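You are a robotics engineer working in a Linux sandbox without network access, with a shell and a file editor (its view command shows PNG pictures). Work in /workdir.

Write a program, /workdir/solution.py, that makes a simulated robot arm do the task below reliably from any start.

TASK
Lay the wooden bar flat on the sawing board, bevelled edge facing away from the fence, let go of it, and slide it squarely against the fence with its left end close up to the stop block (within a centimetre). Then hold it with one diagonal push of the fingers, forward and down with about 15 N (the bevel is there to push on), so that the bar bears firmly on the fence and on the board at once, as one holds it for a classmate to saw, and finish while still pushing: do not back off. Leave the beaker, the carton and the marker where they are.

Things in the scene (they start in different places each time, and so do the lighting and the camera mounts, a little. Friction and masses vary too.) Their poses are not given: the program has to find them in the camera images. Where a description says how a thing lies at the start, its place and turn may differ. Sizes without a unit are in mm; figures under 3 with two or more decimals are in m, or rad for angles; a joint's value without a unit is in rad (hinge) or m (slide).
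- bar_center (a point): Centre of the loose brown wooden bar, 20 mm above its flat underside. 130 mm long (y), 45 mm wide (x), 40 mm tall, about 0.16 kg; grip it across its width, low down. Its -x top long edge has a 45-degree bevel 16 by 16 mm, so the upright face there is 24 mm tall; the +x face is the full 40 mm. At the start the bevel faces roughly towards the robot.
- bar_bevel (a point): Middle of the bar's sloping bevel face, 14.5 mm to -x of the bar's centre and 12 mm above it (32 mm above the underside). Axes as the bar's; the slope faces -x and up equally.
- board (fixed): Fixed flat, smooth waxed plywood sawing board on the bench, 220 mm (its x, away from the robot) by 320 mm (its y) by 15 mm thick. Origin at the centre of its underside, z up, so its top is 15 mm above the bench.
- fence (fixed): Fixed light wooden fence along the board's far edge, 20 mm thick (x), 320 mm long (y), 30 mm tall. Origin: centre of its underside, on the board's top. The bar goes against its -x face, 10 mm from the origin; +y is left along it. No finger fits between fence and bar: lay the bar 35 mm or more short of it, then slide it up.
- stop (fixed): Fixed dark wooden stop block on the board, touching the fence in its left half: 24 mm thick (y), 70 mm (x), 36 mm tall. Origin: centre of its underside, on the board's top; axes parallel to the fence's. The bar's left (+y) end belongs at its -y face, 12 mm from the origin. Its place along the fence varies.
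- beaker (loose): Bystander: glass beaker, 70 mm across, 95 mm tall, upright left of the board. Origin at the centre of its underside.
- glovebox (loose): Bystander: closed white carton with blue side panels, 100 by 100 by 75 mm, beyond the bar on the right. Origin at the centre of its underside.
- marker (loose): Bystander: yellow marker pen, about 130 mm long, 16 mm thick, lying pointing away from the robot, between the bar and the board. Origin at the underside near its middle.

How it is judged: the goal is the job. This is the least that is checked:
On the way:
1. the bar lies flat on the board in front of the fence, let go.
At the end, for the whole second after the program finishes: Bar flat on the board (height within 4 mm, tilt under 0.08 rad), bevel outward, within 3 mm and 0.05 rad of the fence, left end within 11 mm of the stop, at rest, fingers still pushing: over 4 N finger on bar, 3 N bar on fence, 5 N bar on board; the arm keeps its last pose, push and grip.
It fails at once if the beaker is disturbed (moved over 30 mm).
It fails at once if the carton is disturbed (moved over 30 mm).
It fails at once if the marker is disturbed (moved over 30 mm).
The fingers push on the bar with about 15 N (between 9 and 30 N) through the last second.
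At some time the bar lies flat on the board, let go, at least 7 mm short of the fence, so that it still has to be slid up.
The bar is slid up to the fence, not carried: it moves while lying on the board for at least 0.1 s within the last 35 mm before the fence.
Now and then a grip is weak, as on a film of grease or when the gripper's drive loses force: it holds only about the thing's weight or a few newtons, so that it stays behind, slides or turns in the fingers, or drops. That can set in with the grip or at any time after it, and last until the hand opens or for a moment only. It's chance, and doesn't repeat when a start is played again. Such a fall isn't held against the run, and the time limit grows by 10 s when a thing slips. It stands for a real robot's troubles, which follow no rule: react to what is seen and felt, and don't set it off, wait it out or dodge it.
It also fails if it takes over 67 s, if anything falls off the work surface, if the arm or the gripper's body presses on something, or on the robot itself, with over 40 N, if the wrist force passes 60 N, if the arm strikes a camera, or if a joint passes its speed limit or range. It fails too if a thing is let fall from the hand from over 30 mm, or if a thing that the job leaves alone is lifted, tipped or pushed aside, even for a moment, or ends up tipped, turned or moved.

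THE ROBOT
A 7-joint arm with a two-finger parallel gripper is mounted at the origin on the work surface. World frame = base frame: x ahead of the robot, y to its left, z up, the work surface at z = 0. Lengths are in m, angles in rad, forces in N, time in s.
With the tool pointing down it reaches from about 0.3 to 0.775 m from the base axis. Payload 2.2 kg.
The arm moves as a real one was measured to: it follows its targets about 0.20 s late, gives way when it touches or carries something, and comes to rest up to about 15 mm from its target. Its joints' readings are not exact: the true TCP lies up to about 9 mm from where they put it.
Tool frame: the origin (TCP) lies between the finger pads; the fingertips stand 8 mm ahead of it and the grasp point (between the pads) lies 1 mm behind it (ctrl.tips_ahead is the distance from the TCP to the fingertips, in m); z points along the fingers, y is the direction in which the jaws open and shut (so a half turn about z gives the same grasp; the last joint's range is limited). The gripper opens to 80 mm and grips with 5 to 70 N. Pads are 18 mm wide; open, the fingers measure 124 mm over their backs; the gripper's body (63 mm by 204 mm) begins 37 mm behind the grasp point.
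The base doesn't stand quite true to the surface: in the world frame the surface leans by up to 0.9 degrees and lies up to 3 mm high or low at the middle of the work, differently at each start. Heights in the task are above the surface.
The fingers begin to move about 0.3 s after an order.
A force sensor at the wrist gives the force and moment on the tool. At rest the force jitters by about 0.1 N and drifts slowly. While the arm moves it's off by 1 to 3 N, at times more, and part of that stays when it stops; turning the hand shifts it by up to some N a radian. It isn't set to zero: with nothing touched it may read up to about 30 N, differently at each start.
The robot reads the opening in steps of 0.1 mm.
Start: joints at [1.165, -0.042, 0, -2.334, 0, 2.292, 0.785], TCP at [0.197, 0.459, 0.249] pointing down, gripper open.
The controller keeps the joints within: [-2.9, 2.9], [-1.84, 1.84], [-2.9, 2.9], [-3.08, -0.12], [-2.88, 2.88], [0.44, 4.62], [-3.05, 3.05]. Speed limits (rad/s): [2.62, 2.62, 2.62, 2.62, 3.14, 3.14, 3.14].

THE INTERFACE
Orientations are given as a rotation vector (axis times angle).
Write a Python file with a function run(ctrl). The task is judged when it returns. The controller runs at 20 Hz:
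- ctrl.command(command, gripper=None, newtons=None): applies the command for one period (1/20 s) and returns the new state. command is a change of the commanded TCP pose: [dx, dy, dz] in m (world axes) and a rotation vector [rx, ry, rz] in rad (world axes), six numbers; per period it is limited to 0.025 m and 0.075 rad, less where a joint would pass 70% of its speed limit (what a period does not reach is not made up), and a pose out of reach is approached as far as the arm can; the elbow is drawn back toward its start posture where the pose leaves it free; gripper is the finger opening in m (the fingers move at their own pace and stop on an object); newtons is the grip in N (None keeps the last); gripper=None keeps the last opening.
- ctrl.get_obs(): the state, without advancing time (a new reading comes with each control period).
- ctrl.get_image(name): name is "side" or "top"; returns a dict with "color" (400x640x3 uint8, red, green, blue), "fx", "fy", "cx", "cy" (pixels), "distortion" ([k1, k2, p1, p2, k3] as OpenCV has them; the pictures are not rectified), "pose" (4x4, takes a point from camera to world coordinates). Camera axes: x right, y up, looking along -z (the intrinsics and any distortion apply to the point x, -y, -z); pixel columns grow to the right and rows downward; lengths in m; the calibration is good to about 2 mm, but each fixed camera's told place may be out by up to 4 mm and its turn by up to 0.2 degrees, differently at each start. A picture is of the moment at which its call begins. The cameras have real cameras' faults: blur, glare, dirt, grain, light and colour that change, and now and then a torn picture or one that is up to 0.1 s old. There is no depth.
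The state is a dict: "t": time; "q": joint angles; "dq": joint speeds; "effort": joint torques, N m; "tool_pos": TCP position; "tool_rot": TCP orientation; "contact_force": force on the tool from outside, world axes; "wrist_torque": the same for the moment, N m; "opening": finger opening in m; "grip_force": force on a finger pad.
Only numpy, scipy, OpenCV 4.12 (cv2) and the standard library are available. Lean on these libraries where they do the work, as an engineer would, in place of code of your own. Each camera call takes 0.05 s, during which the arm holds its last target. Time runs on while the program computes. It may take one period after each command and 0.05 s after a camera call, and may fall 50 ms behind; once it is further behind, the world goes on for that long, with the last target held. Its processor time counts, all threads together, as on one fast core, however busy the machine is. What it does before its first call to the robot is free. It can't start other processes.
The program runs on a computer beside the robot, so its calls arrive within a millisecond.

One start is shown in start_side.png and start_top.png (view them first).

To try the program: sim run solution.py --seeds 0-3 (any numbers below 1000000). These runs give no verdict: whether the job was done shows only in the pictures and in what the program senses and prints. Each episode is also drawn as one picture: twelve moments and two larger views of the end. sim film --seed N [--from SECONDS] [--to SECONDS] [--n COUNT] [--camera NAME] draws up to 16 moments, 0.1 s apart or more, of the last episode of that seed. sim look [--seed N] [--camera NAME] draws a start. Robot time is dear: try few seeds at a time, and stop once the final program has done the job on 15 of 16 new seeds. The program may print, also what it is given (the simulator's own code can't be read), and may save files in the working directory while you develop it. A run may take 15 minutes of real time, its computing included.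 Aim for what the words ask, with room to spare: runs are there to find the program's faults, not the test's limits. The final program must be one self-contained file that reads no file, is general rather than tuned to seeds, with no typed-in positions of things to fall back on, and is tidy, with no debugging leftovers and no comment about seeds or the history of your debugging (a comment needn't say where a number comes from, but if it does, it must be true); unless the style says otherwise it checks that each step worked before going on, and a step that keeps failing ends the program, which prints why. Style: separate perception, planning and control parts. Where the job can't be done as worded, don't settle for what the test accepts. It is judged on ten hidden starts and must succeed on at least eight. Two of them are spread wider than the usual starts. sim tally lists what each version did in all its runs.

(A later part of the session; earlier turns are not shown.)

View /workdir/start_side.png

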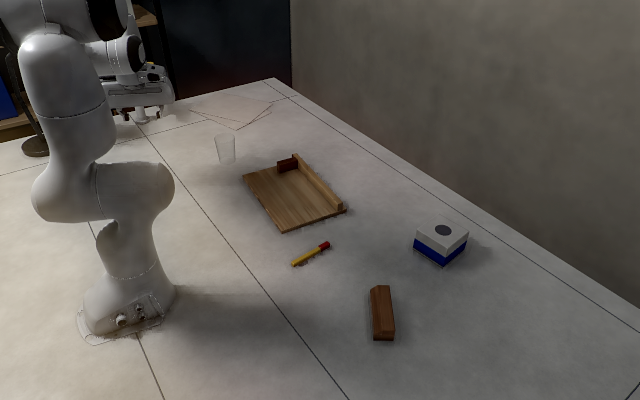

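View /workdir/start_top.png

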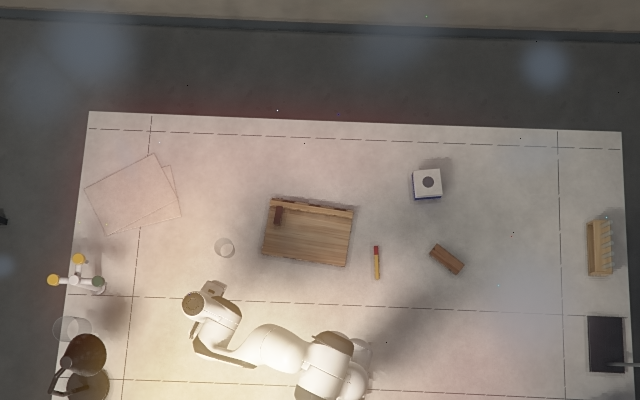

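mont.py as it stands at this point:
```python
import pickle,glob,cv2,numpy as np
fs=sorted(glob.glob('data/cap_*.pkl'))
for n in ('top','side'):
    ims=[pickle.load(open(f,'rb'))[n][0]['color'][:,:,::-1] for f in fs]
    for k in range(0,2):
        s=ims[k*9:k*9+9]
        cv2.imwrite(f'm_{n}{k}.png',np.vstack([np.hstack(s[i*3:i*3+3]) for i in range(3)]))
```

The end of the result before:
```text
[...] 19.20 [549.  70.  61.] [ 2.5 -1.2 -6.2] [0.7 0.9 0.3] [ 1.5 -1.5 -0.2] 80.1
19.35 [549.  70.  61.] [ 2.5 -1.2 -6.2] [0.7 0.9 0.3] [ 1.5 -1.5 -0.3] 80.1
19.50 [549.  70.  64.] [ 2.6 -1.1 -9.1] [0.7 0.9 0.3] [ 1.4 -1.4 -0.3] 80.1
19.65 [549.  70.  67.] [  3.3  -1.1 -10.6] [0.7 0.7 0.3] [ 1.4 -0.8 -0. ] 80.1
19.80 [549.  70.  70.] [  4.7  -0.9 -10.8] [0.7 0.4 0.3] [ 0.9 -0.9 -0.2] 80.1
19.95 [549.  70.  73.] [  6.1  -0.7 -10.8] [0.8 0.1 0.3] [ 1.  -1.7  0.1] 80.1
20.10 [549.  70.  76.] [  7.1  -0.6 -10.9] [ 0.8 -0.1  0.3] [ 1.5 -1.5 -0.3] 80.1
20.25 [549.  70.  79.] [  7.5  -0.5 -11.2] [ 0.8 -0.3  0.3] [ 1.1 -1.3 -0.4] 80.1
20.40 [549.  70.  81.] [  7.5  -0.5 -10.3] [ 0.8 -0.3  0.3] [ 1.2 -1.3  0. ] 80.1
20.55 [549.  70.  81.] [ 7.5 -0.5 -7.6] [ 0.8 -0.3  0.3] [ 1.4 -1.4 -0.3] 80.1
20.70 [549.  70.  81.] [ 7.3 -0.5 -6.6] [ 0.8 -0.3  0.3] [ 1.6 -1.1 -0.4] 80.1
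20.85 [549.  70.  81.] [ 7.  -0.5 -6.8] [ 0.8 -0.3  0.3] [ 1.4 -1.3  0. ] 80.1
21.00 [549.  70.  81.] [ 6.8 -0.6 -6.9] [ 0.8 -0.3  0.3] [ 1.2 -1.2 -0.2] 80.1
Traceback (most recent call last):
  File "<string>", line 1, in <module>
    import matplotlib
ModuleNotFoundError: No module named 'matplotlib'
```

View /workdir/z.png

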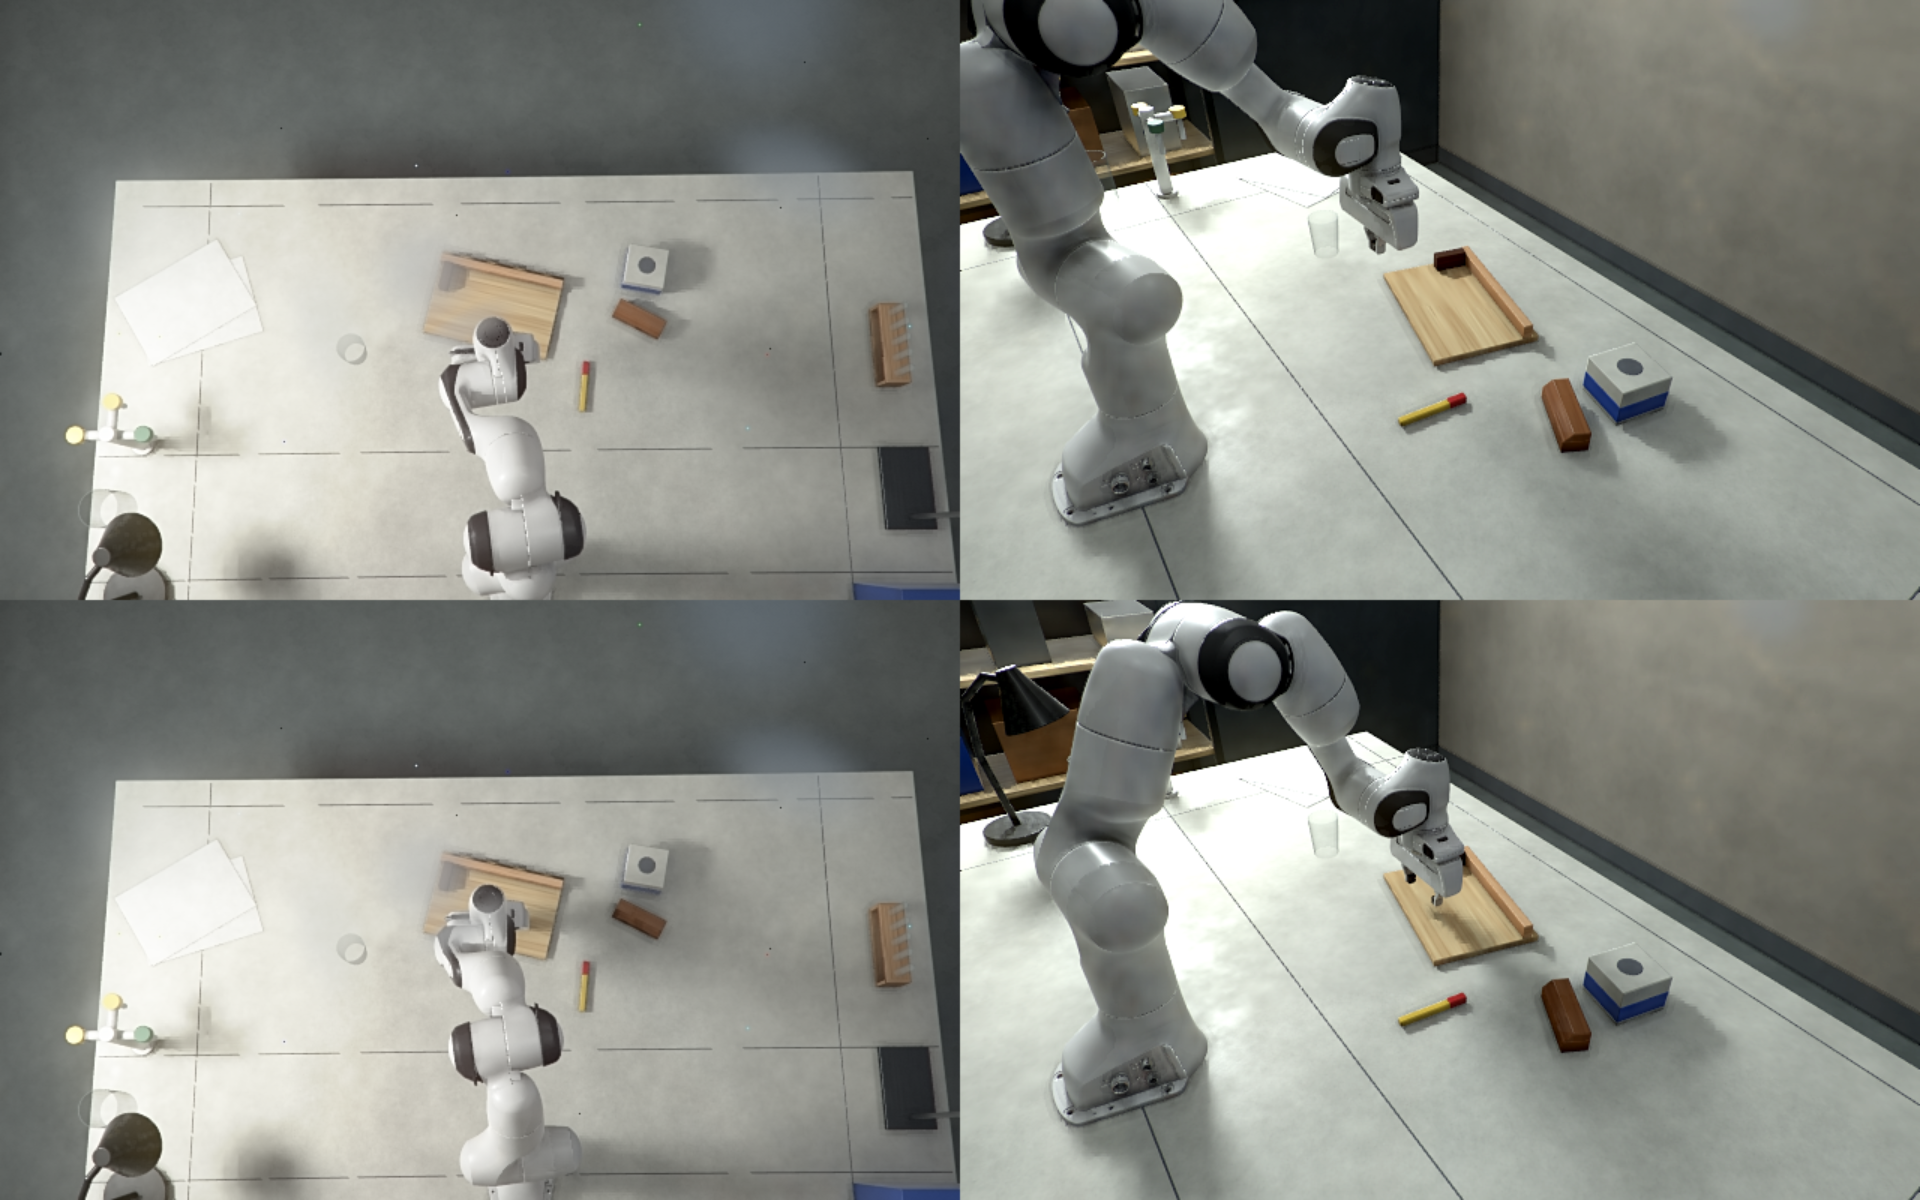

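```bash
cd /workdir; cat > p_head.py <<'E'
"""Lay the bar on the sawing board, slide it to the fence by the stop and hold it there.

Parts: shapes, perception (model fits in both cameras), planning (grasp, route, poses),
control (servoed, guarded and force-controlled moves) and the task that joins them.
Lengths are in m, angles in rad, forces in N. Poses are 4x4 matrices into the world frame.
"""
from collections import deque
from dataclasses import dataclass
from itertools import combinations, product

import cv2
import numpy as np
from scipy.ndimage import gaussian_filter1d
from scipy.optimize import minimize
from scipy.spatial import ConvexHull
from scipy.spatial.transform import Rotation

cv2.setNumThreads(1)


class Failure(Exception):
    """A step went wrong in a way that ends the job."""


class Setback(Exception):
    """A step went wrong, but a fresh look and another try may put it right."""


# ======================================================================================
# Shapes
# ======================================================================================

BAR_LENGTH, BAR_WIDTH, BAR_HEIGHT, BEVEL = 0.130, 0.045, 0.040, 0.016
BOARD_DEPTH, BOARD_LENGTH, BOARD_TOP = 0.220, 0.320, 0.015
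FENCE_THICKNESS, FENCE_HEIGHT = 0.020, 0.030
STOP_DEPTH, STOP_THICKNESS, STOP_HEIGHT = 0.070, 0.024, 0.036
CARTON_SIDE, CARTON_HEIGHT = 0.100, 0.075
MARKER_LENGTH, MARKER_THICKNESS = 0.130, 0.016
UP = np.array([0.0, 0.0, 1.0])


def pose(x=0.0, y=0.0, z=0.0, yaw=0.0, pitch=0.0, roll=0.0):
    matrix = np.eye(4)
    matrix[:3, :3] = Rotation.from_euler("ZYX", [yaw, pitch, roll]).as_matrix()
    matrix[:3, 3] = x, y, z
    return matrix


def transform(matrix, points):
    return np.asarray(points) @ matrix[:3, :3].T + matrix[:3, 3]


def yaw_of(matrix):
    """Heading of a pose, taken from its y axis (the long axis of the bar and the board)."""
    return np.arctan2(-matrix[0, 1], matrix[1, 1])


class Solid:
    """A convex solid: its corners, face planes and edges."""

    def __init__(self, corners):
        self.corners = np.array(corners, float)
        self.planes = np.unique(ConvexHull(self.corners).equations.round(7) + 0.0, axis=0)
        on_face = np.abs(self.corners @ self.planes[:, :3].T + self.planes[:, 3]) < 1e-5
        self.edges = [(self.corners[i], self.corners[j], np.flatnonzero(on_face[i] & on_face[j]))
                      for i, j in combinations(range(len(self.corners)), 2)
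                      if np.sum(on_face[i] & on_face[j]) == 2]

    @classmethod
    def box(cls, depth, length, height):
        """A box with its origin at the centre of its underside."""
        return cls(list(product((-depth / 2, depth / 2), (-length / 2, length / 2), (0, height))))

    def distance(self, points):
        """A lower bound of the distance to points in the solid's frame; negative inside."""
        return np.max(points @ self.planes[:, :3].T + self.planes[:, 3], axis=-1)

    def hides(self, eye, points):
        """Whether the solid lies between the eye and each point (all in its frame)."""
        start = self.planes[:, :3] @ eye + self.planes[:, 3] + 3e-4
        rate = (points - eye) @ self.planes[:, :3].T
        crossing = -start / np.where(np.abs(rate) < 1e-12, 1e-12, rate)
        enter = np.where(rate < 0, crossing, 0.0).max(axis=1)
        leave = np.where(rate >= 0, crossing, 1.0).min(axis=1)
        return enter < np.minimum(leave, 1.0)


BAR = Solid([(x, y, z) for y in (-BAR_LENGTH / 2, BAR_LENGTH / 2) for x, z in (
    (-BAR_WIDTH / 2, 0), (BAR_WIDTH / 2, 0), (BAR_WIDTH / 2, BAR_HEIGHT),
    (-BAR_WIDTH / 2 + BEVEL, BAR_HEIGHT), (-BAR_WIDTH / 2, BAR_HEIGHT - BEVEL))])
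BOARD = Solid.box(BOARD_DEPTH, BOARD_LENGTH, BOARD_TOP)
FENCE = Solid.box(FENCE_THICKNESS, BOARD_LENGTH, FENCE_HEIGHT)
STOP = Solid.box(STOP_DEPTH, STOP_THICKNESS, STOP_HEIGHT)
CARTON = Solid.box(CARTON_SIDE, CARTON_SIDE, CARTON_HEIGHT)
MARKER = Solid.box(MARKER_LENGTH, MARKER_THICKNESS, MARKER_THICKNESS)


E
cat > p_perc.py <<'E'
# ======================================================================================
# Perception
# ======================================================================================

CELL = 0.004                                  # grid of the plan views
PLAN_X = np.arange(0.20, 0.92, CELL)          # the plan views cover the arm's reach in front
PLAN_Y = np.arange(-0.72, 0.56, CELL)
CAMERA_SHIFT = {"top": 1.0, "side": 1.0}      # expected calibration error, pixels


class View:
    """One camera's picture (the median of a few) and the colour cues drawn from it."""

    def __init__(self, shots):
        first = shots[0]
        self.matrix = np.array([[first["fx"], 0, first["cx"]], [0, first["fy"], first["cy"]], [0, 0, 1]])
        self.distortion = np.asarray(first["distortion"], float)
        self.eye = np.asarray(first["pose"])[:3, 3]
        self.from_world = np.diag([1.0, -1.0, -1.0, 1.0]) @ np.linalg.inv(first["pose"])
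        self.colour = np.median([shot["color"] for shot in shots], axis=0).astype(np.float32)
        self.log_colour = np.log(self.colour + 20.0)
        self._plans = {}

    def project(self, points):
        local = transform(self.from_world, points).reshape(-1, 3)
        pixels, _ = cv2.projectPoints(local, np.zeros(3), np.zeros(3), self.matrix, self.distortion)
        return pixels.reshape(np.shape(points)[:-1] + (2,))

    def sample(self, pixels):
        """Log colour at a two-dimensional array of pixel positions."""
        return cv2.remap(self.log_colour, pixels.astype(np.float32), None, cv2.INTER_LINEAR,
                         borderMode=cv2.BORDER_REPLICATE)

    def plan(self, height):
        """Log colour over a level plane, less the bench's own; rows follow x, columns y."""
        if height not in self._plans:
            x, y = np.meshgrid(PLAN_X[::4], PLAN_Y[::4], indexing="ij")
            coarse = self.project(np.dstack([x, y, np.full_like(x, height)])).astype(np.float32)
            pixels = cv2.warpAffine(coarse, np.diag([4.0, 4.0, 1.0])[:2], (len(PLAN_Y), len(PLAN_X)),
                                    borderMode=cv2.BORDER_REPLICATE)
            picture = self.sample(pixels)
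            self._plans[height] = picture - np.median(picture[::3, ::3], axis=(0, 1))
        return self._plans[height]


def cue(weights, low, high):
    """A colour cue: a weighted sum of log red, green and blue, clipped to a range."""
    return lambda log_colour: np.clip(log_colour @ np.float32(weights), low, high)


WOOD = cue((1, 0, -1), -0.1, 0.35)
BROWN = cue((0.9, -1.1, -0.1), -0.1, 0.6)
YELLOW = cue((0.2, 0.8, -1), -0.1, 0.8)
BLUE = cue((-1, 0, 1), -0.1, 0.8)


def find_rectangles(score_map, size, yaws, count, rim=0.016):
    """The best places (x, y, yaw, contrast) for a rectangle that stands out from its rim."""
    half = int(np.ceil((np.hypot(*size) / 2 + rim) / CELL))
    dx, dy = np.mgrid[-half:half + 1, -half:half + 1] * CELL
    responses = []
    for yaw in yaws:
        cos, sin = np.cos(yaw), np.sin(yaw)
        outside = np.maximum(np.abs(cos * dx + sin * dy) - size[0] / 2, np.abs(cos * dy - sin * dx) - size[1] / 2)
        core = np.clip(0.5 - outside / CELL, 0, 1)
        ring = np.clip(0.5 - (outside - rim) / CELL, 0, 1) - core
        responses.append(cv2.filter2D(score_map, -1, np.float32(core / core.sum() - ring / ring.sum())))
    best, best_yaw = np.max(responses, axis=0), np.argmax(responses, axis=0)
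    found = []
    for _ in range(count):
        i, j = np.unravel_index(np.argmax(best), best.shape)
        found.append((PLAN_X[i], PLAN_Y[j], yaws[best_yaw[i, j]], best[i, j]))
        cv2.circle(best, (int(j), int(i)), int(0.04 / CELL), -9.0, -1)
    return found


class EdgeFit:
    """Fits a model of convex solids to the edges in both pictures.

    `model(params)` returns [(solid, pose)]. Each picture may also shift by a pixel or so, which
    takes up the calibration error. `outline` weights the log colours by which the model's
    outline differs from its surroundings; unlike plain contrast, that ignores shadows.
    """
    SPACING, REACH, STEP = 0.007, 10.0, 0.25

    def __init__(self, views, model, outline, occluders=()):
        self.views, self.model, self.occluders = views, model, list(occluders)
        self.outline = np.float32(outline)
        self.offsets = np.arange(-self.REACH, self.REACH + self.STEP / 2, self.STEP)

    def _visible_edges(self, view, parts):
        """Points on the visible edges: part index, local point and direction, outline flag."""
        rows = []
        for index, (solid, place) in enumerate(parts):
            eye = transform(np.linalg.inv(place), view.eye)
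            facing = solid.planes[:, :3] @ eye + solid.planes[:, 3] > 0
            for a, b, faces in solid.edges:
                if facing[faces].any():
                    length = np.linalg.norm(b - a)
                    count = max(2, round(length / self.SPACING))
                    points = a + np.outer((np.arange(count) + 0.5) / count, b - a)
                    rows.append(np.column_stack([np.full(count, index), points, np.tile((b - a) / length, (count, 1)),
                                                 np.full(count, not facing[faces].all())]))
        rows = np.vstack(rows)
        world = self._to_world(parts, rows[:, 0], rows[:, 1:4])
        hidden = np.zeros(len(rows), bool)
        for solid, place in parts + self.occluders:
            inverse = np.linalg.inv(place)
            hidden |= solid.hides(transform(inverse, view.eye), transform(inverse, world))
        rows = rows[~hidden]
        return rows[:, 0], rows[:, 1:4], rows[:, 4:7], rows[:, 7] > 0

    @staticmethod
    def _to_world(parts, index, points):
        places = np.array([place for _, place in parts])[index.astype(int)]
        return np.einsum("nij,nj->ni", places[:, :3, :3], points) + places[:, :3, 3]

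    def _linearise(self, params, shifts):
        """Colour profiles across the edges, and how each edge point moves with the unknowns."""
        parts = self.model(params)
        nudged = [self.model(params + 1e-4 * unit) for unit in np.eye(len(params))]
        profiles, jacobians, outlines, weights = [], [], [], []
        for k, view in enumerate(self.views):
            index, points, directions, outline = self._visible_edges(view, parts)
            world = [self._to_world(p, index, points) for p in [parts] + nudged]
            centres = np.array([solid.corners.mean(axis=0) for solid, _ in parts])[index.astype(int)]
            extra = [self._to_world(parts, index, q) for q in (points + self.SPACING * directions, centres)]
            pixel, *moved, ahead, centre = view.project(np.array(world + extra))
            along = ahead - pixel
            length = np.linalg.norm(along, axis=1, keepdims=True)
            normal = along[:, ::-1] * (1, -1) / length
            normal *= np.sign(np.sum(normal * (pixel - centre), axis=1, keepdims=True))
            across = (pixel + shifts[2 * k:2 * k + 2])[:, None] + self.offsets[:, None] * normal[:, None]
            profiles.append(np.mean([view.sample(across + t * along[:, None]) for t in (-0.5, 0, 0.5)], axis=0))
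            jacobian = np.zeros((len(pixel), len(params) + len(shifts)))
            jacobian[:, :len(params)] = np.einsum("pnc,nc->np", (np.array(moved) - pixel) / 1e-4, normal)
            jacobian[:, len(params) + 2 * k:len(params) + 2 * k + 2] = normal
            for other, (solid, place) in enumerate(parts):
                hull = cv2.convexHull(np.float32(view.project(transform(place, solid.corners))))
                for n in np.flatnonzero(outline & (index != other)):
                    outline[n] = cv2.pointPolygonTest(hull, tuple(pixel[n] + 1.5 * normal[n]), False) < 0
            jacobians.append(jacobian)
            outlines.append(outline)
            weights.append(length[:, 0] / 2)
        return np.vstack(profiles), np.vstack(jacobians), np.concatenate(outlines), np.concatenate(weights)

    def _edge_strength(self, profiles, outline, blur):
        slope = gaussian_filter1d(profiles, 0.5 / self.STEP, axis=1, order=1, mode="nearest") / self.STEP
        contrast = np.linalg.norm(slope, axis=2) / np.sqrt(3)
        signed = -(slope @ self.outline)
        strength = contrast / (contrast + 0.08) + outline[:, None] * signed / (np.abs(signed) + 0.08)
        return gaussian_filter1d(strength, blur / self.STEP, axis=1, mode="nearest")

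    def support(self, params, shifts):
        """How much stronger the edges are on the model than beside it, per edge point."""
        profiles, _, outline, weights = self._linearise(np.array(params, float), shifts)
        return self._support(self._edge_strength(profiles, outline, 0.3), weights)

    def _support(self, strength, weights):
        return np.average(strength[:, len(self.offsets) // 2] - strength.mean(axis=1), weights=weights)

    def solve(self, start, spread, shifts, shift_spread, blurs=(2.5, 1.2, 0.6, 0.3)):
        """Climbs from `start` to the best fit; returns the parameters, shifts and support."""
        prior = np.concatenate([start, shifts])
        scale = np.concatenate([spread, np.broadcast_to(shift_spread, len(shifts))])
        state, count = prior.copy(), len(start)
        for blur in blurs:
            profiles, jacobian, outline, weights = self._linearise(state[:count], state[count:])
            strength = self._edge_strength(profiles, outline, blur) * weights[:, None]
            slope = np.gradient(strength, self.STEP, axis=1)
            rows, jacobian, bias = np.arange(len(strength)), jacobian * scale, (state - prior) / scale
            unit = 1 / np.sqrt(np.mean(jacobian ** 2, axis=0) + 1)

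            def cost(step):
                step = step * unit
                at = np.clip((jacobian @ step + self.REACH) / self.STEP, 0, len(self.offsets) - 1.001)
                low = at.astype(int)
                value, gradient = ((1 - at + low) * table[rows, low] + (at - low) * table[rows, low + 1]
                                   for table in (strength, slope))
                return (0.5 * np.sum((bias + step) ** 2) - value.sum(), (bias + step - gradient @ jacobian) * unit)

            result = minimize(cost, np.zeros(len(state)), jac=True, method="L-BFGS-B", options={"maxiter": 25})
            state += result.x * unit * scale
        return state[:count], state[count:], self.support(state[:count], state[count:])


@dataclass
class Scene:
    """Where the things are that stay put, and the pixel shifts that reconcile the cameras."""
    board: np.ndarray
    fence: np.ndarray
    stop: np.ndarray
    carton: np.ndarray
    marker: np.ndarray
    shifts: np.ndarray

    @property
    def corner(self):
        """Frame on the board's top where the faces of the fence and the stop meet."""
        return self.stop @ pose(STOP_DEPTH / 2, -STOP_THICKNESS / 2)

    @property
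    def parts(self):
        return [(BOARD, self.board), (FENCE, self.fence), (STOP, self.stop),
                (CARTON, self.carton), (MARKER, self.marker)]


def plan_points(height=0.0):
    x, y = np.meshgrid(PLAN_X, PLAN_Y, indexing="ij")
    return np.dstack([x, y, np.full_like(x, height)])


def footprint(solid, place, margin):
    """Mask of the plan view under an upright solid."""
    local = np.abs(transform(np.linalg.inv(place), plan_points())[..., :2])
    return np.all(local < solid.corners[:, :2].max(axis=0) + margin, axis=2)


def board_model(params):
    """The board with its fence, and its stop if a place along the fence is given."""
    board = pose(*params[:4])
    fence = board @ pose(params[4], 0, BOARD_TOP)
    stops = [(STOP, fence @ pose(-(FENCE_THICKNESS + STOP_DEPTH) / 2, y)) for y in params[5:]]
    return [(BOARD, board), (FENCE, fence)] + stops


def locate_board(views):
    """Poses of the board, the fence and the stop, and the cameras' pixel shifts."""
    top = views[0]
    wood = (1, 0, -1)
    fit = EdgeFit(views, board_model, wood)
    fence_x = BOARD_DEPTH / 2 - FENCE_THICKNESS
    spread = [0.03, 0.03, 0.004, 0.2, 0.002]
    fits = [fit.solve([x, y, 0, yaw, fence_x], spread, np.zeros(4), 1.0) for x, y, yaw, _ in find_rectangles(
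        WOOD(top.plan(BOARD_TOP)), (BOARD_DEPTH, BOARD_LENGTH), np.radians(np.arange(-45, 46, 3)), 2)]
    params, shifts, support = max(fits, key=lambda f: f[2])
    DBG['board'] = support
    if support < 0.12:
        raise Setback("the board is not clear in the pictures")

    fence = board_model(params)[1:]
    stop_fit = EdgeFit(views, lambda y: board_model(np.r_[params, y])[2:], (-0.3, -0.5, -0.2), fence)
    places = np.arange(0.0, (BOARD_LENGTH - STOP_THICKNESS) / 2 + 0.003, 0.003)
    supports = [stop_fit.support([y], shifts) for y in places]
    DBG['stops'] = np.array(supports)
    (stop_y,), _, support = stop_fit.solve([places[np.argmax(supports)]], [0.01], shifts, 0.05, (0.6, 0.3))
    DBG['stop'] = support; DBG['params'] = np.r_[params, stop_y]
    if support < 0.12:
        raise Setback("the stop block is not clear in the pictures")
    return [place for _, place in board_model(np.r_[params, stop_y])] + [shifts]


def locate_carton(views, shifts):
    """The blue side panels give the rough place, the edges the pose."""
    top, side = views
    blue = cv2.GaussianBlur(BLUE(side.plan(0.02)) - cv2.blur(BLUE(side.plan(0.02)), (41, 41)), (0, 0), 4)
    lid = top.plan(CARTON_HEIGHT).mean(axis=2)
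    spot = cv2.GaussianBlur(lid, (0, 0), 8) - cv2.GaussianBlur(lid, (0, 0), 3)
    near_blue = cv2.dilate(blue, cv2.getStructuringElement(cv2.MORPH_ELLIPSE, (35, 35)))
    neutral = np.exp(-np.maximum(cv2.GaussianBlur(WOOD(top.plan(CARTON_HEIGHT)), (0, 0), 3), 0) / 0.1)
    i, j = np.unravel_index(np.argmax(np.maximum(spot, 0) * near_blue * neutral), spot.shape)
    fit = EdgeFit(views, lambda p: [(CARTON, pose(*p))], (0, 0, 0))
    starts = [[PLAN_X[i], PLAN_Y[j], 0, yaw] for yaw in np.radians(np.arange(-45, 45, 7.5))]
    starts.sort(key=lambda start: -fit.support(start, shifts))
    fits = [fit.solve(start, [0.004, 0.004, 0.004, 0.2], shifts, 0.4, (1.2, 0.6, 0.3)) for start in starts[:3]]
    params, _, support = max(fits, key=lambda f: f[2])
    DBG['carton'] = support
    if support < 0.08:
        raise Setback("the carton is not clear in the pictures")
    return pose(*params)


def locate_marker(views, board):
    yellow = sum(YELLOW(view.plan(MARKER_THICKNESS / 2)) for view in views)
    yellow[footprint(BOARD, board, 0.008)] = 0
    (x, y, yaw, contrast), = find_rectangles(yellow, (0.7 * MARKER_LENGTH, MARKER_THICKNESS),
                                             np.radians(np.arange(-60, 61, 6)), 1)
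    DBG['marker'] = contrast
    if contrast < 0.1:
        raise Setback("the marker is not clear in the pictures")
    # The yellow barrel is found; the cap lengthens it at the far end.
    return pose(x, y, 0, yaw) @ pose(0.15 * MARKER_LENGTH)


def locate_scene(views):
    board, fence, stop, shifts = locate_board(views)
    return Scene(board, fence, stop, locate_carton(views, shifts), locate_marker(views, board), shifts)


def resting_pose(scene, x, y, yaw):
    """Pose parameters of the bar lying flat at a place, on the board or on the bench."""
    local = transform(np.linalg.inv(scene.board), [x, y, 0])
    on_board = abs(local[0]) < BOARD_DEPTH / 2 and abs(local[1]) < BOARD_LENGTH / 2
    return [x, y, scene.board[2, 3] + BOARD_TOP * on_board, yaw]


def locate_bar(views, scene):
    top, side = views
    brown = BROWN(top.plan(0.03)) + 0.5 * BROWN(side.plan(0.02))
    fit = EdgeFit(views, lambda p: [(BAR, pose(*p))], (0.6, -0.8, -0.2), scene.parts[1:4])
    candidates = find_rectangles(brown, (BAR_WIDTH, BAR_LENGTH), np.radians(np.arange(-90, 90, 7.5)), 3)
    fits = [fit.solve(resting_pose(scene, x, y, yaw), [0.02, 0.02, 0.004, 0.3], scene.shifts, 0.4)
            for x, y, yaw, _ in candidates]
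    DBG['bar'] = np.array([[f[2], c[3]] for f, c in zip(fits, candidates)]).ravel()
    params, _, support = max(fits, key=lambda f: f[2])
    DBG['barp'] = params
    return pose(*params)

DBG = {}
E
cat > tp.py <<'E'
import pickle,glob,time,sys
exec(open('p_head.py').read()+open('p_perc.py').read())
np.set_printoptions(precision=3,suppress=True,linewidth=220)
def draw(views,parts,shifts,centre=(.58,-.08,0)):
    out=[]
    for k,v in enumerate(views):
        S=3 if k==0 else 2.4
        c=v.project(np.array([centre]))[0]; o=c-np.array([330,200])/S
        im=cv2.warpAffine(v.colour.astype(np.uint8)[:,:,::-1],np.array([[S,0,-S*o[0]],[0,S,-S*o[1]]]),(660,400),flags=cv2.INTER_CUBIC)
        f=EdgeFit(views,None,(0,0,0)); idx,pts,_,_=f._visible_edges(v,parts)
        for p in (v.project(f._to_world(parts,idx,pts))+shifts[2*k:2*k+2]-o)*S:
            cv2.circle(im,tuple(np.round(p*8).astype(int)),7,(0,255,0),-1,cv2.LINE_AA,3)
        out.append(im)
    return np.hstack(out)
if __name__=='__main__':
  fs=sorted(glob.glob('data/cap_*.pkl')); ims=[]
  for i,f in enumerate(fs):
    d=pickle.load(open(f,'rb')); t=time.process_time()
    views=[View(d['top']),View(d['side'])]
    try:
        sc=locate_scene(views); t1=time.process_time(); bar=locate_bar(views,sc)
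    except Setback as e: print(i,e,DBG); continue
    s=DBG.pop('stops'); j=s.argmax(); s2=s[np.abs(np.arange(len(s))-j)>2].max()
    print(i,'%.2f %.2f'%(t1-t,time.process_time()-t1),' '.join(f'{k}={np.round(v,3)}' for k,v in DBG.items()),'stop2 %.2f'%s2,sc.shifts.round(1),'carton',transform(np.linalg.inv(bar),sc.carton[:3,3])[:2])
    ims.append(draw(views,sc.parts+[(BAR,bar)],sc.shifts))
  for k in range(0,len(ims),5): cv2.imwrite(f'f{k//5}.png',np.vstack(ims[k:k+5]))
E
OMP_NUM_THREADS=1 python3 tp.py
```

```text
0 1.27 0.35 board=0.496 stop=0.618 params=[ 0.626  0.06  -0.003 -0.247  0.085  0.136] carton=0.318 marker=0.8659999966621399 bar=[0.644 0.392 0.644 0.276 0.644 0.258] barp=[ 0.581 -0.311 -0.005 -0.496] stop2 0.33 [-0.1 -0.5 -0.4  0.1] carton [0.119 0.045]
1 1.16 0.29 board=0.539 stop=0.541 params=[ 0.621  0.088 -0.007  0.27   0.088  0.072] carton=0.305 marker=0.5709999799728394 bar=[0.666 0.383 0.17  0.23  0.665 0.229] barp=[ 0.544 -0.23  -0.007  0.379] stop2 0.25 [-0.8  1.4  1.2  1.6] carton [ 0.149 -0.146]
2 1.13 0.31 board=0.577 stop=0.662 params=[ 0.62   0.054 -0.004  0.069  0.088  0.078] carton=0.307 marker=0.8539999723434448 bar=[0.637 0.409 0.189 0.288 0.188 0.28 ] barp=[ 0.404 -0.278 -0.006  0.397] stop2 0.28 [ 1.3  0.1 -0.4  0.7] carton [ 0.3   -0.089]
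3 1.15 0.27 board=0.528 stop=0.682 params=[ 0.611  0.158 -0.002 -0.208  0.086  0.108] carton=0.288 marker=0.7440000176429749 bar=[0.649 0.423 0.209 0.336 0.649 0.297] barp=[ 0.503 -0.317 -0.002  0.118] stop2 0.35 [ 2.2  1.3 -0.1  0.4] carton [0.185 0.049]
4 1.19 0.30 board=0.486 stop=0.699 params=[ 0.595  0.027 -0.004 -0.102  0.087  0.142] carton=0.264 marker=0.6769999861717224 bar=[0.658 0.419 0.277 0.281 0.663 0.277] barp=[ 0.434 -0.309 -0.007 -0.016] stop2 0.43 [ 0.9  0.4 -0.3 -0.2] carton [0.253 0.02 ]
5 1.09 0.28 board=0.554 stop=0.691 params=[ 0.621  0.103 -0.002 -0.206  0.087  0.117] carton=0.308 marker=0.8339999914169312 bar=[0.709 0.381 0.223 0.301 0.283 0.247] barp=[ 0.573 -0.236 -0.003  0.194] stop2 0.41 [ 1.  -0.8 -1.1 -0.1] carton [ 0.135 -0.053]
6 1.11 0.28 board=0.531 stop=0.64 params=[ 0.547  0.2   -0.001 -0.041  0.088  0.079] carton=0.287 marker=0.6790000200271606 bar=[0.656 0.427 0.265 0.3   0.293 0.254] barp=[ 0.435 -0.238 -0.003  0.721] stop2 0.35 [ 2.7  1.2 -0.3 -0.3] carton [ 0.201 -0.231]
7 1.37 0.31 board=0.548 stop=0.748 params=[ 0.544  0.228 -0.001 -0.13   0.087  0.103] carton=0.289 marker=0.7509999871253967 bar=[0.71  0.408 0.19  0.292 0.711 0.278] barp=[ 0.512 -0.359 -0.005 -0.105] stop2 0.44 [ 1.2 -0.3 -0.8 -0.2] carton [0.208 0.087]
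8 1.13 0.27 board=0.576 stop=0.747 params=[ 0.559  0.132 -0.005  0.18   0.085  0.103] carton=0.293 marker=0.7649999856948853 bar=[0.643 0.423 0.643 0.307 0.098 0.268] barp=[ 0.374 -0.347 -0.005 -0.582] stop2 0.28 [1.1 0.7 0.1 1. ] carton [0.26  0.269]
9 the carton is not clear in the pictures {'board': np.float64(0.46865387540898285), 'stop': np.float64(0.600992801104893), 'params': array([ 0.549,  0.077, -0.005,  0.175,  0.087,  0.101]), 'carton': np.float64(0.049852323877305066), 'marker': np.float32(0.7649697), 'bar': array([0.643, 0.423, 0.643, 0.307, 0.098, 0.268]), 'barp': array([ 0.374, -0.347, -0.005, -0.582]), 'stops': array([ 0.021,  0.013,  0.022,  0.064,  0.085,  0.069,  0.035,  0.02 ,  0.01 ,  0.016,  0.024,  0.019,  0.016,  0.019,  0.02 ,  0.007,  0.002, -0.006, -0.01 ,  0.005,  0.054,  0.122,  0.137,  0.083,  0.055,  0.102,
        0.156,  0.247,  0.217,  0.134,  0.059,  0.053,  0.281,  0.562,  0.574,  0.425,  0.224,  0.047, -0.004, -0.   ,  0.016,  0.041,  0.066,  0.039, -0.018, -0.021, -0.015,  0.001,  0.026,  0.016,  0.025])}
10 1.13 0.28 board=0.505 stop=0.787 params=[ 0.555  0.071 -0.002 -0.174  0.085  0.137] carton=0.296 marker=0.6330000162124634 bar=[0.736 0.435 0.738 0.287 0.738 0.281] barp=[ 0.441 -0.347 -0.002  0.045] stop2 0.41 [ 1.4  0.6 -0.4 -0.4] carton [0.294 0.128]
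11 the carton is not clear in the pictures {'board': np.float64(0.5102204206762203), 'stop': np.float64(0.6609561660250549), 'params': array([ 0.472,  0.256, -0.005, -0.151,  0.088,  0.13 ]), 'carton': np.float64(0.05851335020524158), 'marker': np.float32(0.63300717), 'bar': array([0.736, 0.435, 0.738, 0.287, 0.738, 0.281]), 'barp': array([ 0.441, -0.347, -0.002,  0.045]), 'stops': array([ 0.094,  0.082,  0.064,  0.045,  0.031,  0.025,  0.026,  0.016,  0.018,  0.033,  0.049,  0.056,  0.075,  0.082,  0.085,  0.088,  0.086,  0.08 ,  0.068,  0.049,  0.039,  0.038,  0.056,  0.073,  0.058,  0.048,
        0.046,  0.039,  0.003, -0.06 , -0.089, -0.056,  0.045,  0.204,  0.311,  0.354,  0.403,  0.359,  0.268,  0.234,  0.265,  0.392,  0.572,  0.653,  0.654,  0.518,  0.394,  0.274,  0.169,  0.124,  0.107])}
12 1.15 0.29 board=0.558 stop=0.573 params=[ 0.597  0.115 -0.007 -0.111  0.087  0.142] carton=0.3 marker=0.7630000114440918 bar=[0.711 0.423 0.396 0.328 0.713 0.269] barp=[ 0.466 -0.273 -0.007 -0.44 ] stop2 0.38 [ 1.6 -0.4 -1.5  0.8] carton [0.211 0.11 ]
13 1.18 0.31 board=0.493 stop=0.558 params=[ 0.496  0.159 -0.004 -0.231  0.086  0.112] carton=0.24 marker=0.6399999856948853 bar=[0.668 0.389 0.669 0.236 0.245 0.223] barp=[ 0.407 -0.201 -0.004  0.357] stop2 0.32 [1.7 2.3 1.1 0.4] carton [ 0.283 -0.181]
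14 1.13 0.27 board=0.52 stop=0.5 params=[ 0.546  0.063 -0.008 -0.231  0.087  0.139] carton=0.285 marker=0.5320000052452087 bar=[0.656 0.396 0.66  0.276 0.265 0.244] barp=[ 0.434 -0.285 -0.009  0.084] stop2 0.29 [0.1 0.2 0.  0.6] carton [0.291 0.002]
15 1.12 0.30 board=0.55 stop=0.448 params=[ 0.567  0.186 -0.007  0.227  0.088  0.11 ] carton=0.259 marker=0.5929999947547913 bar=[0.702 0.443 0.358 0.32  0.276 0.283] barp=[ 0.468 -0.349 -0.005 -0.368] stop2 0.44 [1.6 1.1 0.1 1.3] carton [0.164 0.21 ]
16 the carton is not clear in the pictures {'board': np.float64(0.541375088945801), 'stop': np.float64(0.7633442488730026), 'params': array([ 0.59 ,  0.16 , -0.002, -0.055,  0.088,  0.125]), 'carton': np.float64(0.060007276766150086), 'marker': np.float32(0.5933727), 'bar': array([0.702, 0.443, 0.358, 0.32 , 0.276, 0.283]), 'barp': array([ 0.468, -0.349, -0.005, -0.368]), 'stops': array([ 0.053,  0.051,  0.057,  0.062,  0.065,  0.069,  0.079,  0.082,  0.076,  0.076,  0.081,  0.08 ,  0.068,  0.052,  0.038,  0.026,  0.018,  0.016,  0.021,  0.026,  0.039,  0.062,  0.043,  0.01 , -0.004,  0.007,
        0.02 , -0.004, -0.039, -0.073, -0.058,  0.038,  0.166,  0.299,  0.468,  0.517,  0.376,  0.182,  0.123,  0.242,  0.479,  0.698,  0.766,  0.632,  0.397,  0.155,  0.04 ,  0.077,  0.107,  0.105,  0.043])}
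17 1.29 0.30 board=0.52 stop=0.604 params=[ 0.611  0.042 -0.003 -0.052  0.088  0.071] carton=0.283 marker=0.7919999957084656 bar=[0.331 0.301 0.491 0.269 0.222 0.237] barp=[ 0.384 -0.209 -0.005 -0.421] stop2 0.30 [-0.5  1.   0.6 -0. ] carton [0.292 0.078]
18 1.16 0.27 board=0.534 stop=0.681 params=[ 0.595  0.156 -0.003 -0.22   0.087  0.135] carton=0.306 marker=0.7099999785423279 bar=[0.607 0.324 0.269 0.288 0.205 0.242] barp=[ 0.562 -0.267 -0.005  0.358] stop2 0.46 [-0.1  0.4  0.2  0. ] carton [ 0.12 -0.09]
19 the carton is not clear in the pictures {'board': np.float64(0.46931258098226386), 'stop': np.float64(0.5691985754484956), 'params': array([ 0.557,  0.095, -0.001, -0.207,  0.087,  0.079]), 'carton': np.float64(0.057247550509384855), 'marker': np.float32(0.7103578), 'bar': array([0.607, 0.324, 0.269, 0.288, 0.205, 0.242]), 'barp': array([ 0.562, -0.267, -0.005,  0.358]), 'stops': array([ 0.069,  0.044,  0.04 ,  0.04 ,  0.019,  0.007,  0.014,  0.036,  0.057,  0.115,  0.202,  0.273,  0.285,  0.221,  0.108,  0.027,  0.024,  0.132,  0.272,  0.396,  0.375,  0.269,  0.225,  0.225,  0.301,  0.472,
        0.561,  0.543,  0.399,  0.27 ,  0.133,  0.034,  0.052,  0.114,  0.076,  0.052,  0.018, -0.004, -0.004,  0.006,  0.023,  0.017,  0.009,  0.015,  0.017,  0.037,  0.07 ,  0.082,  0.077,  0.078,  0.073])}
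```

View /workdir/f0.png

View /workdir/f2.png

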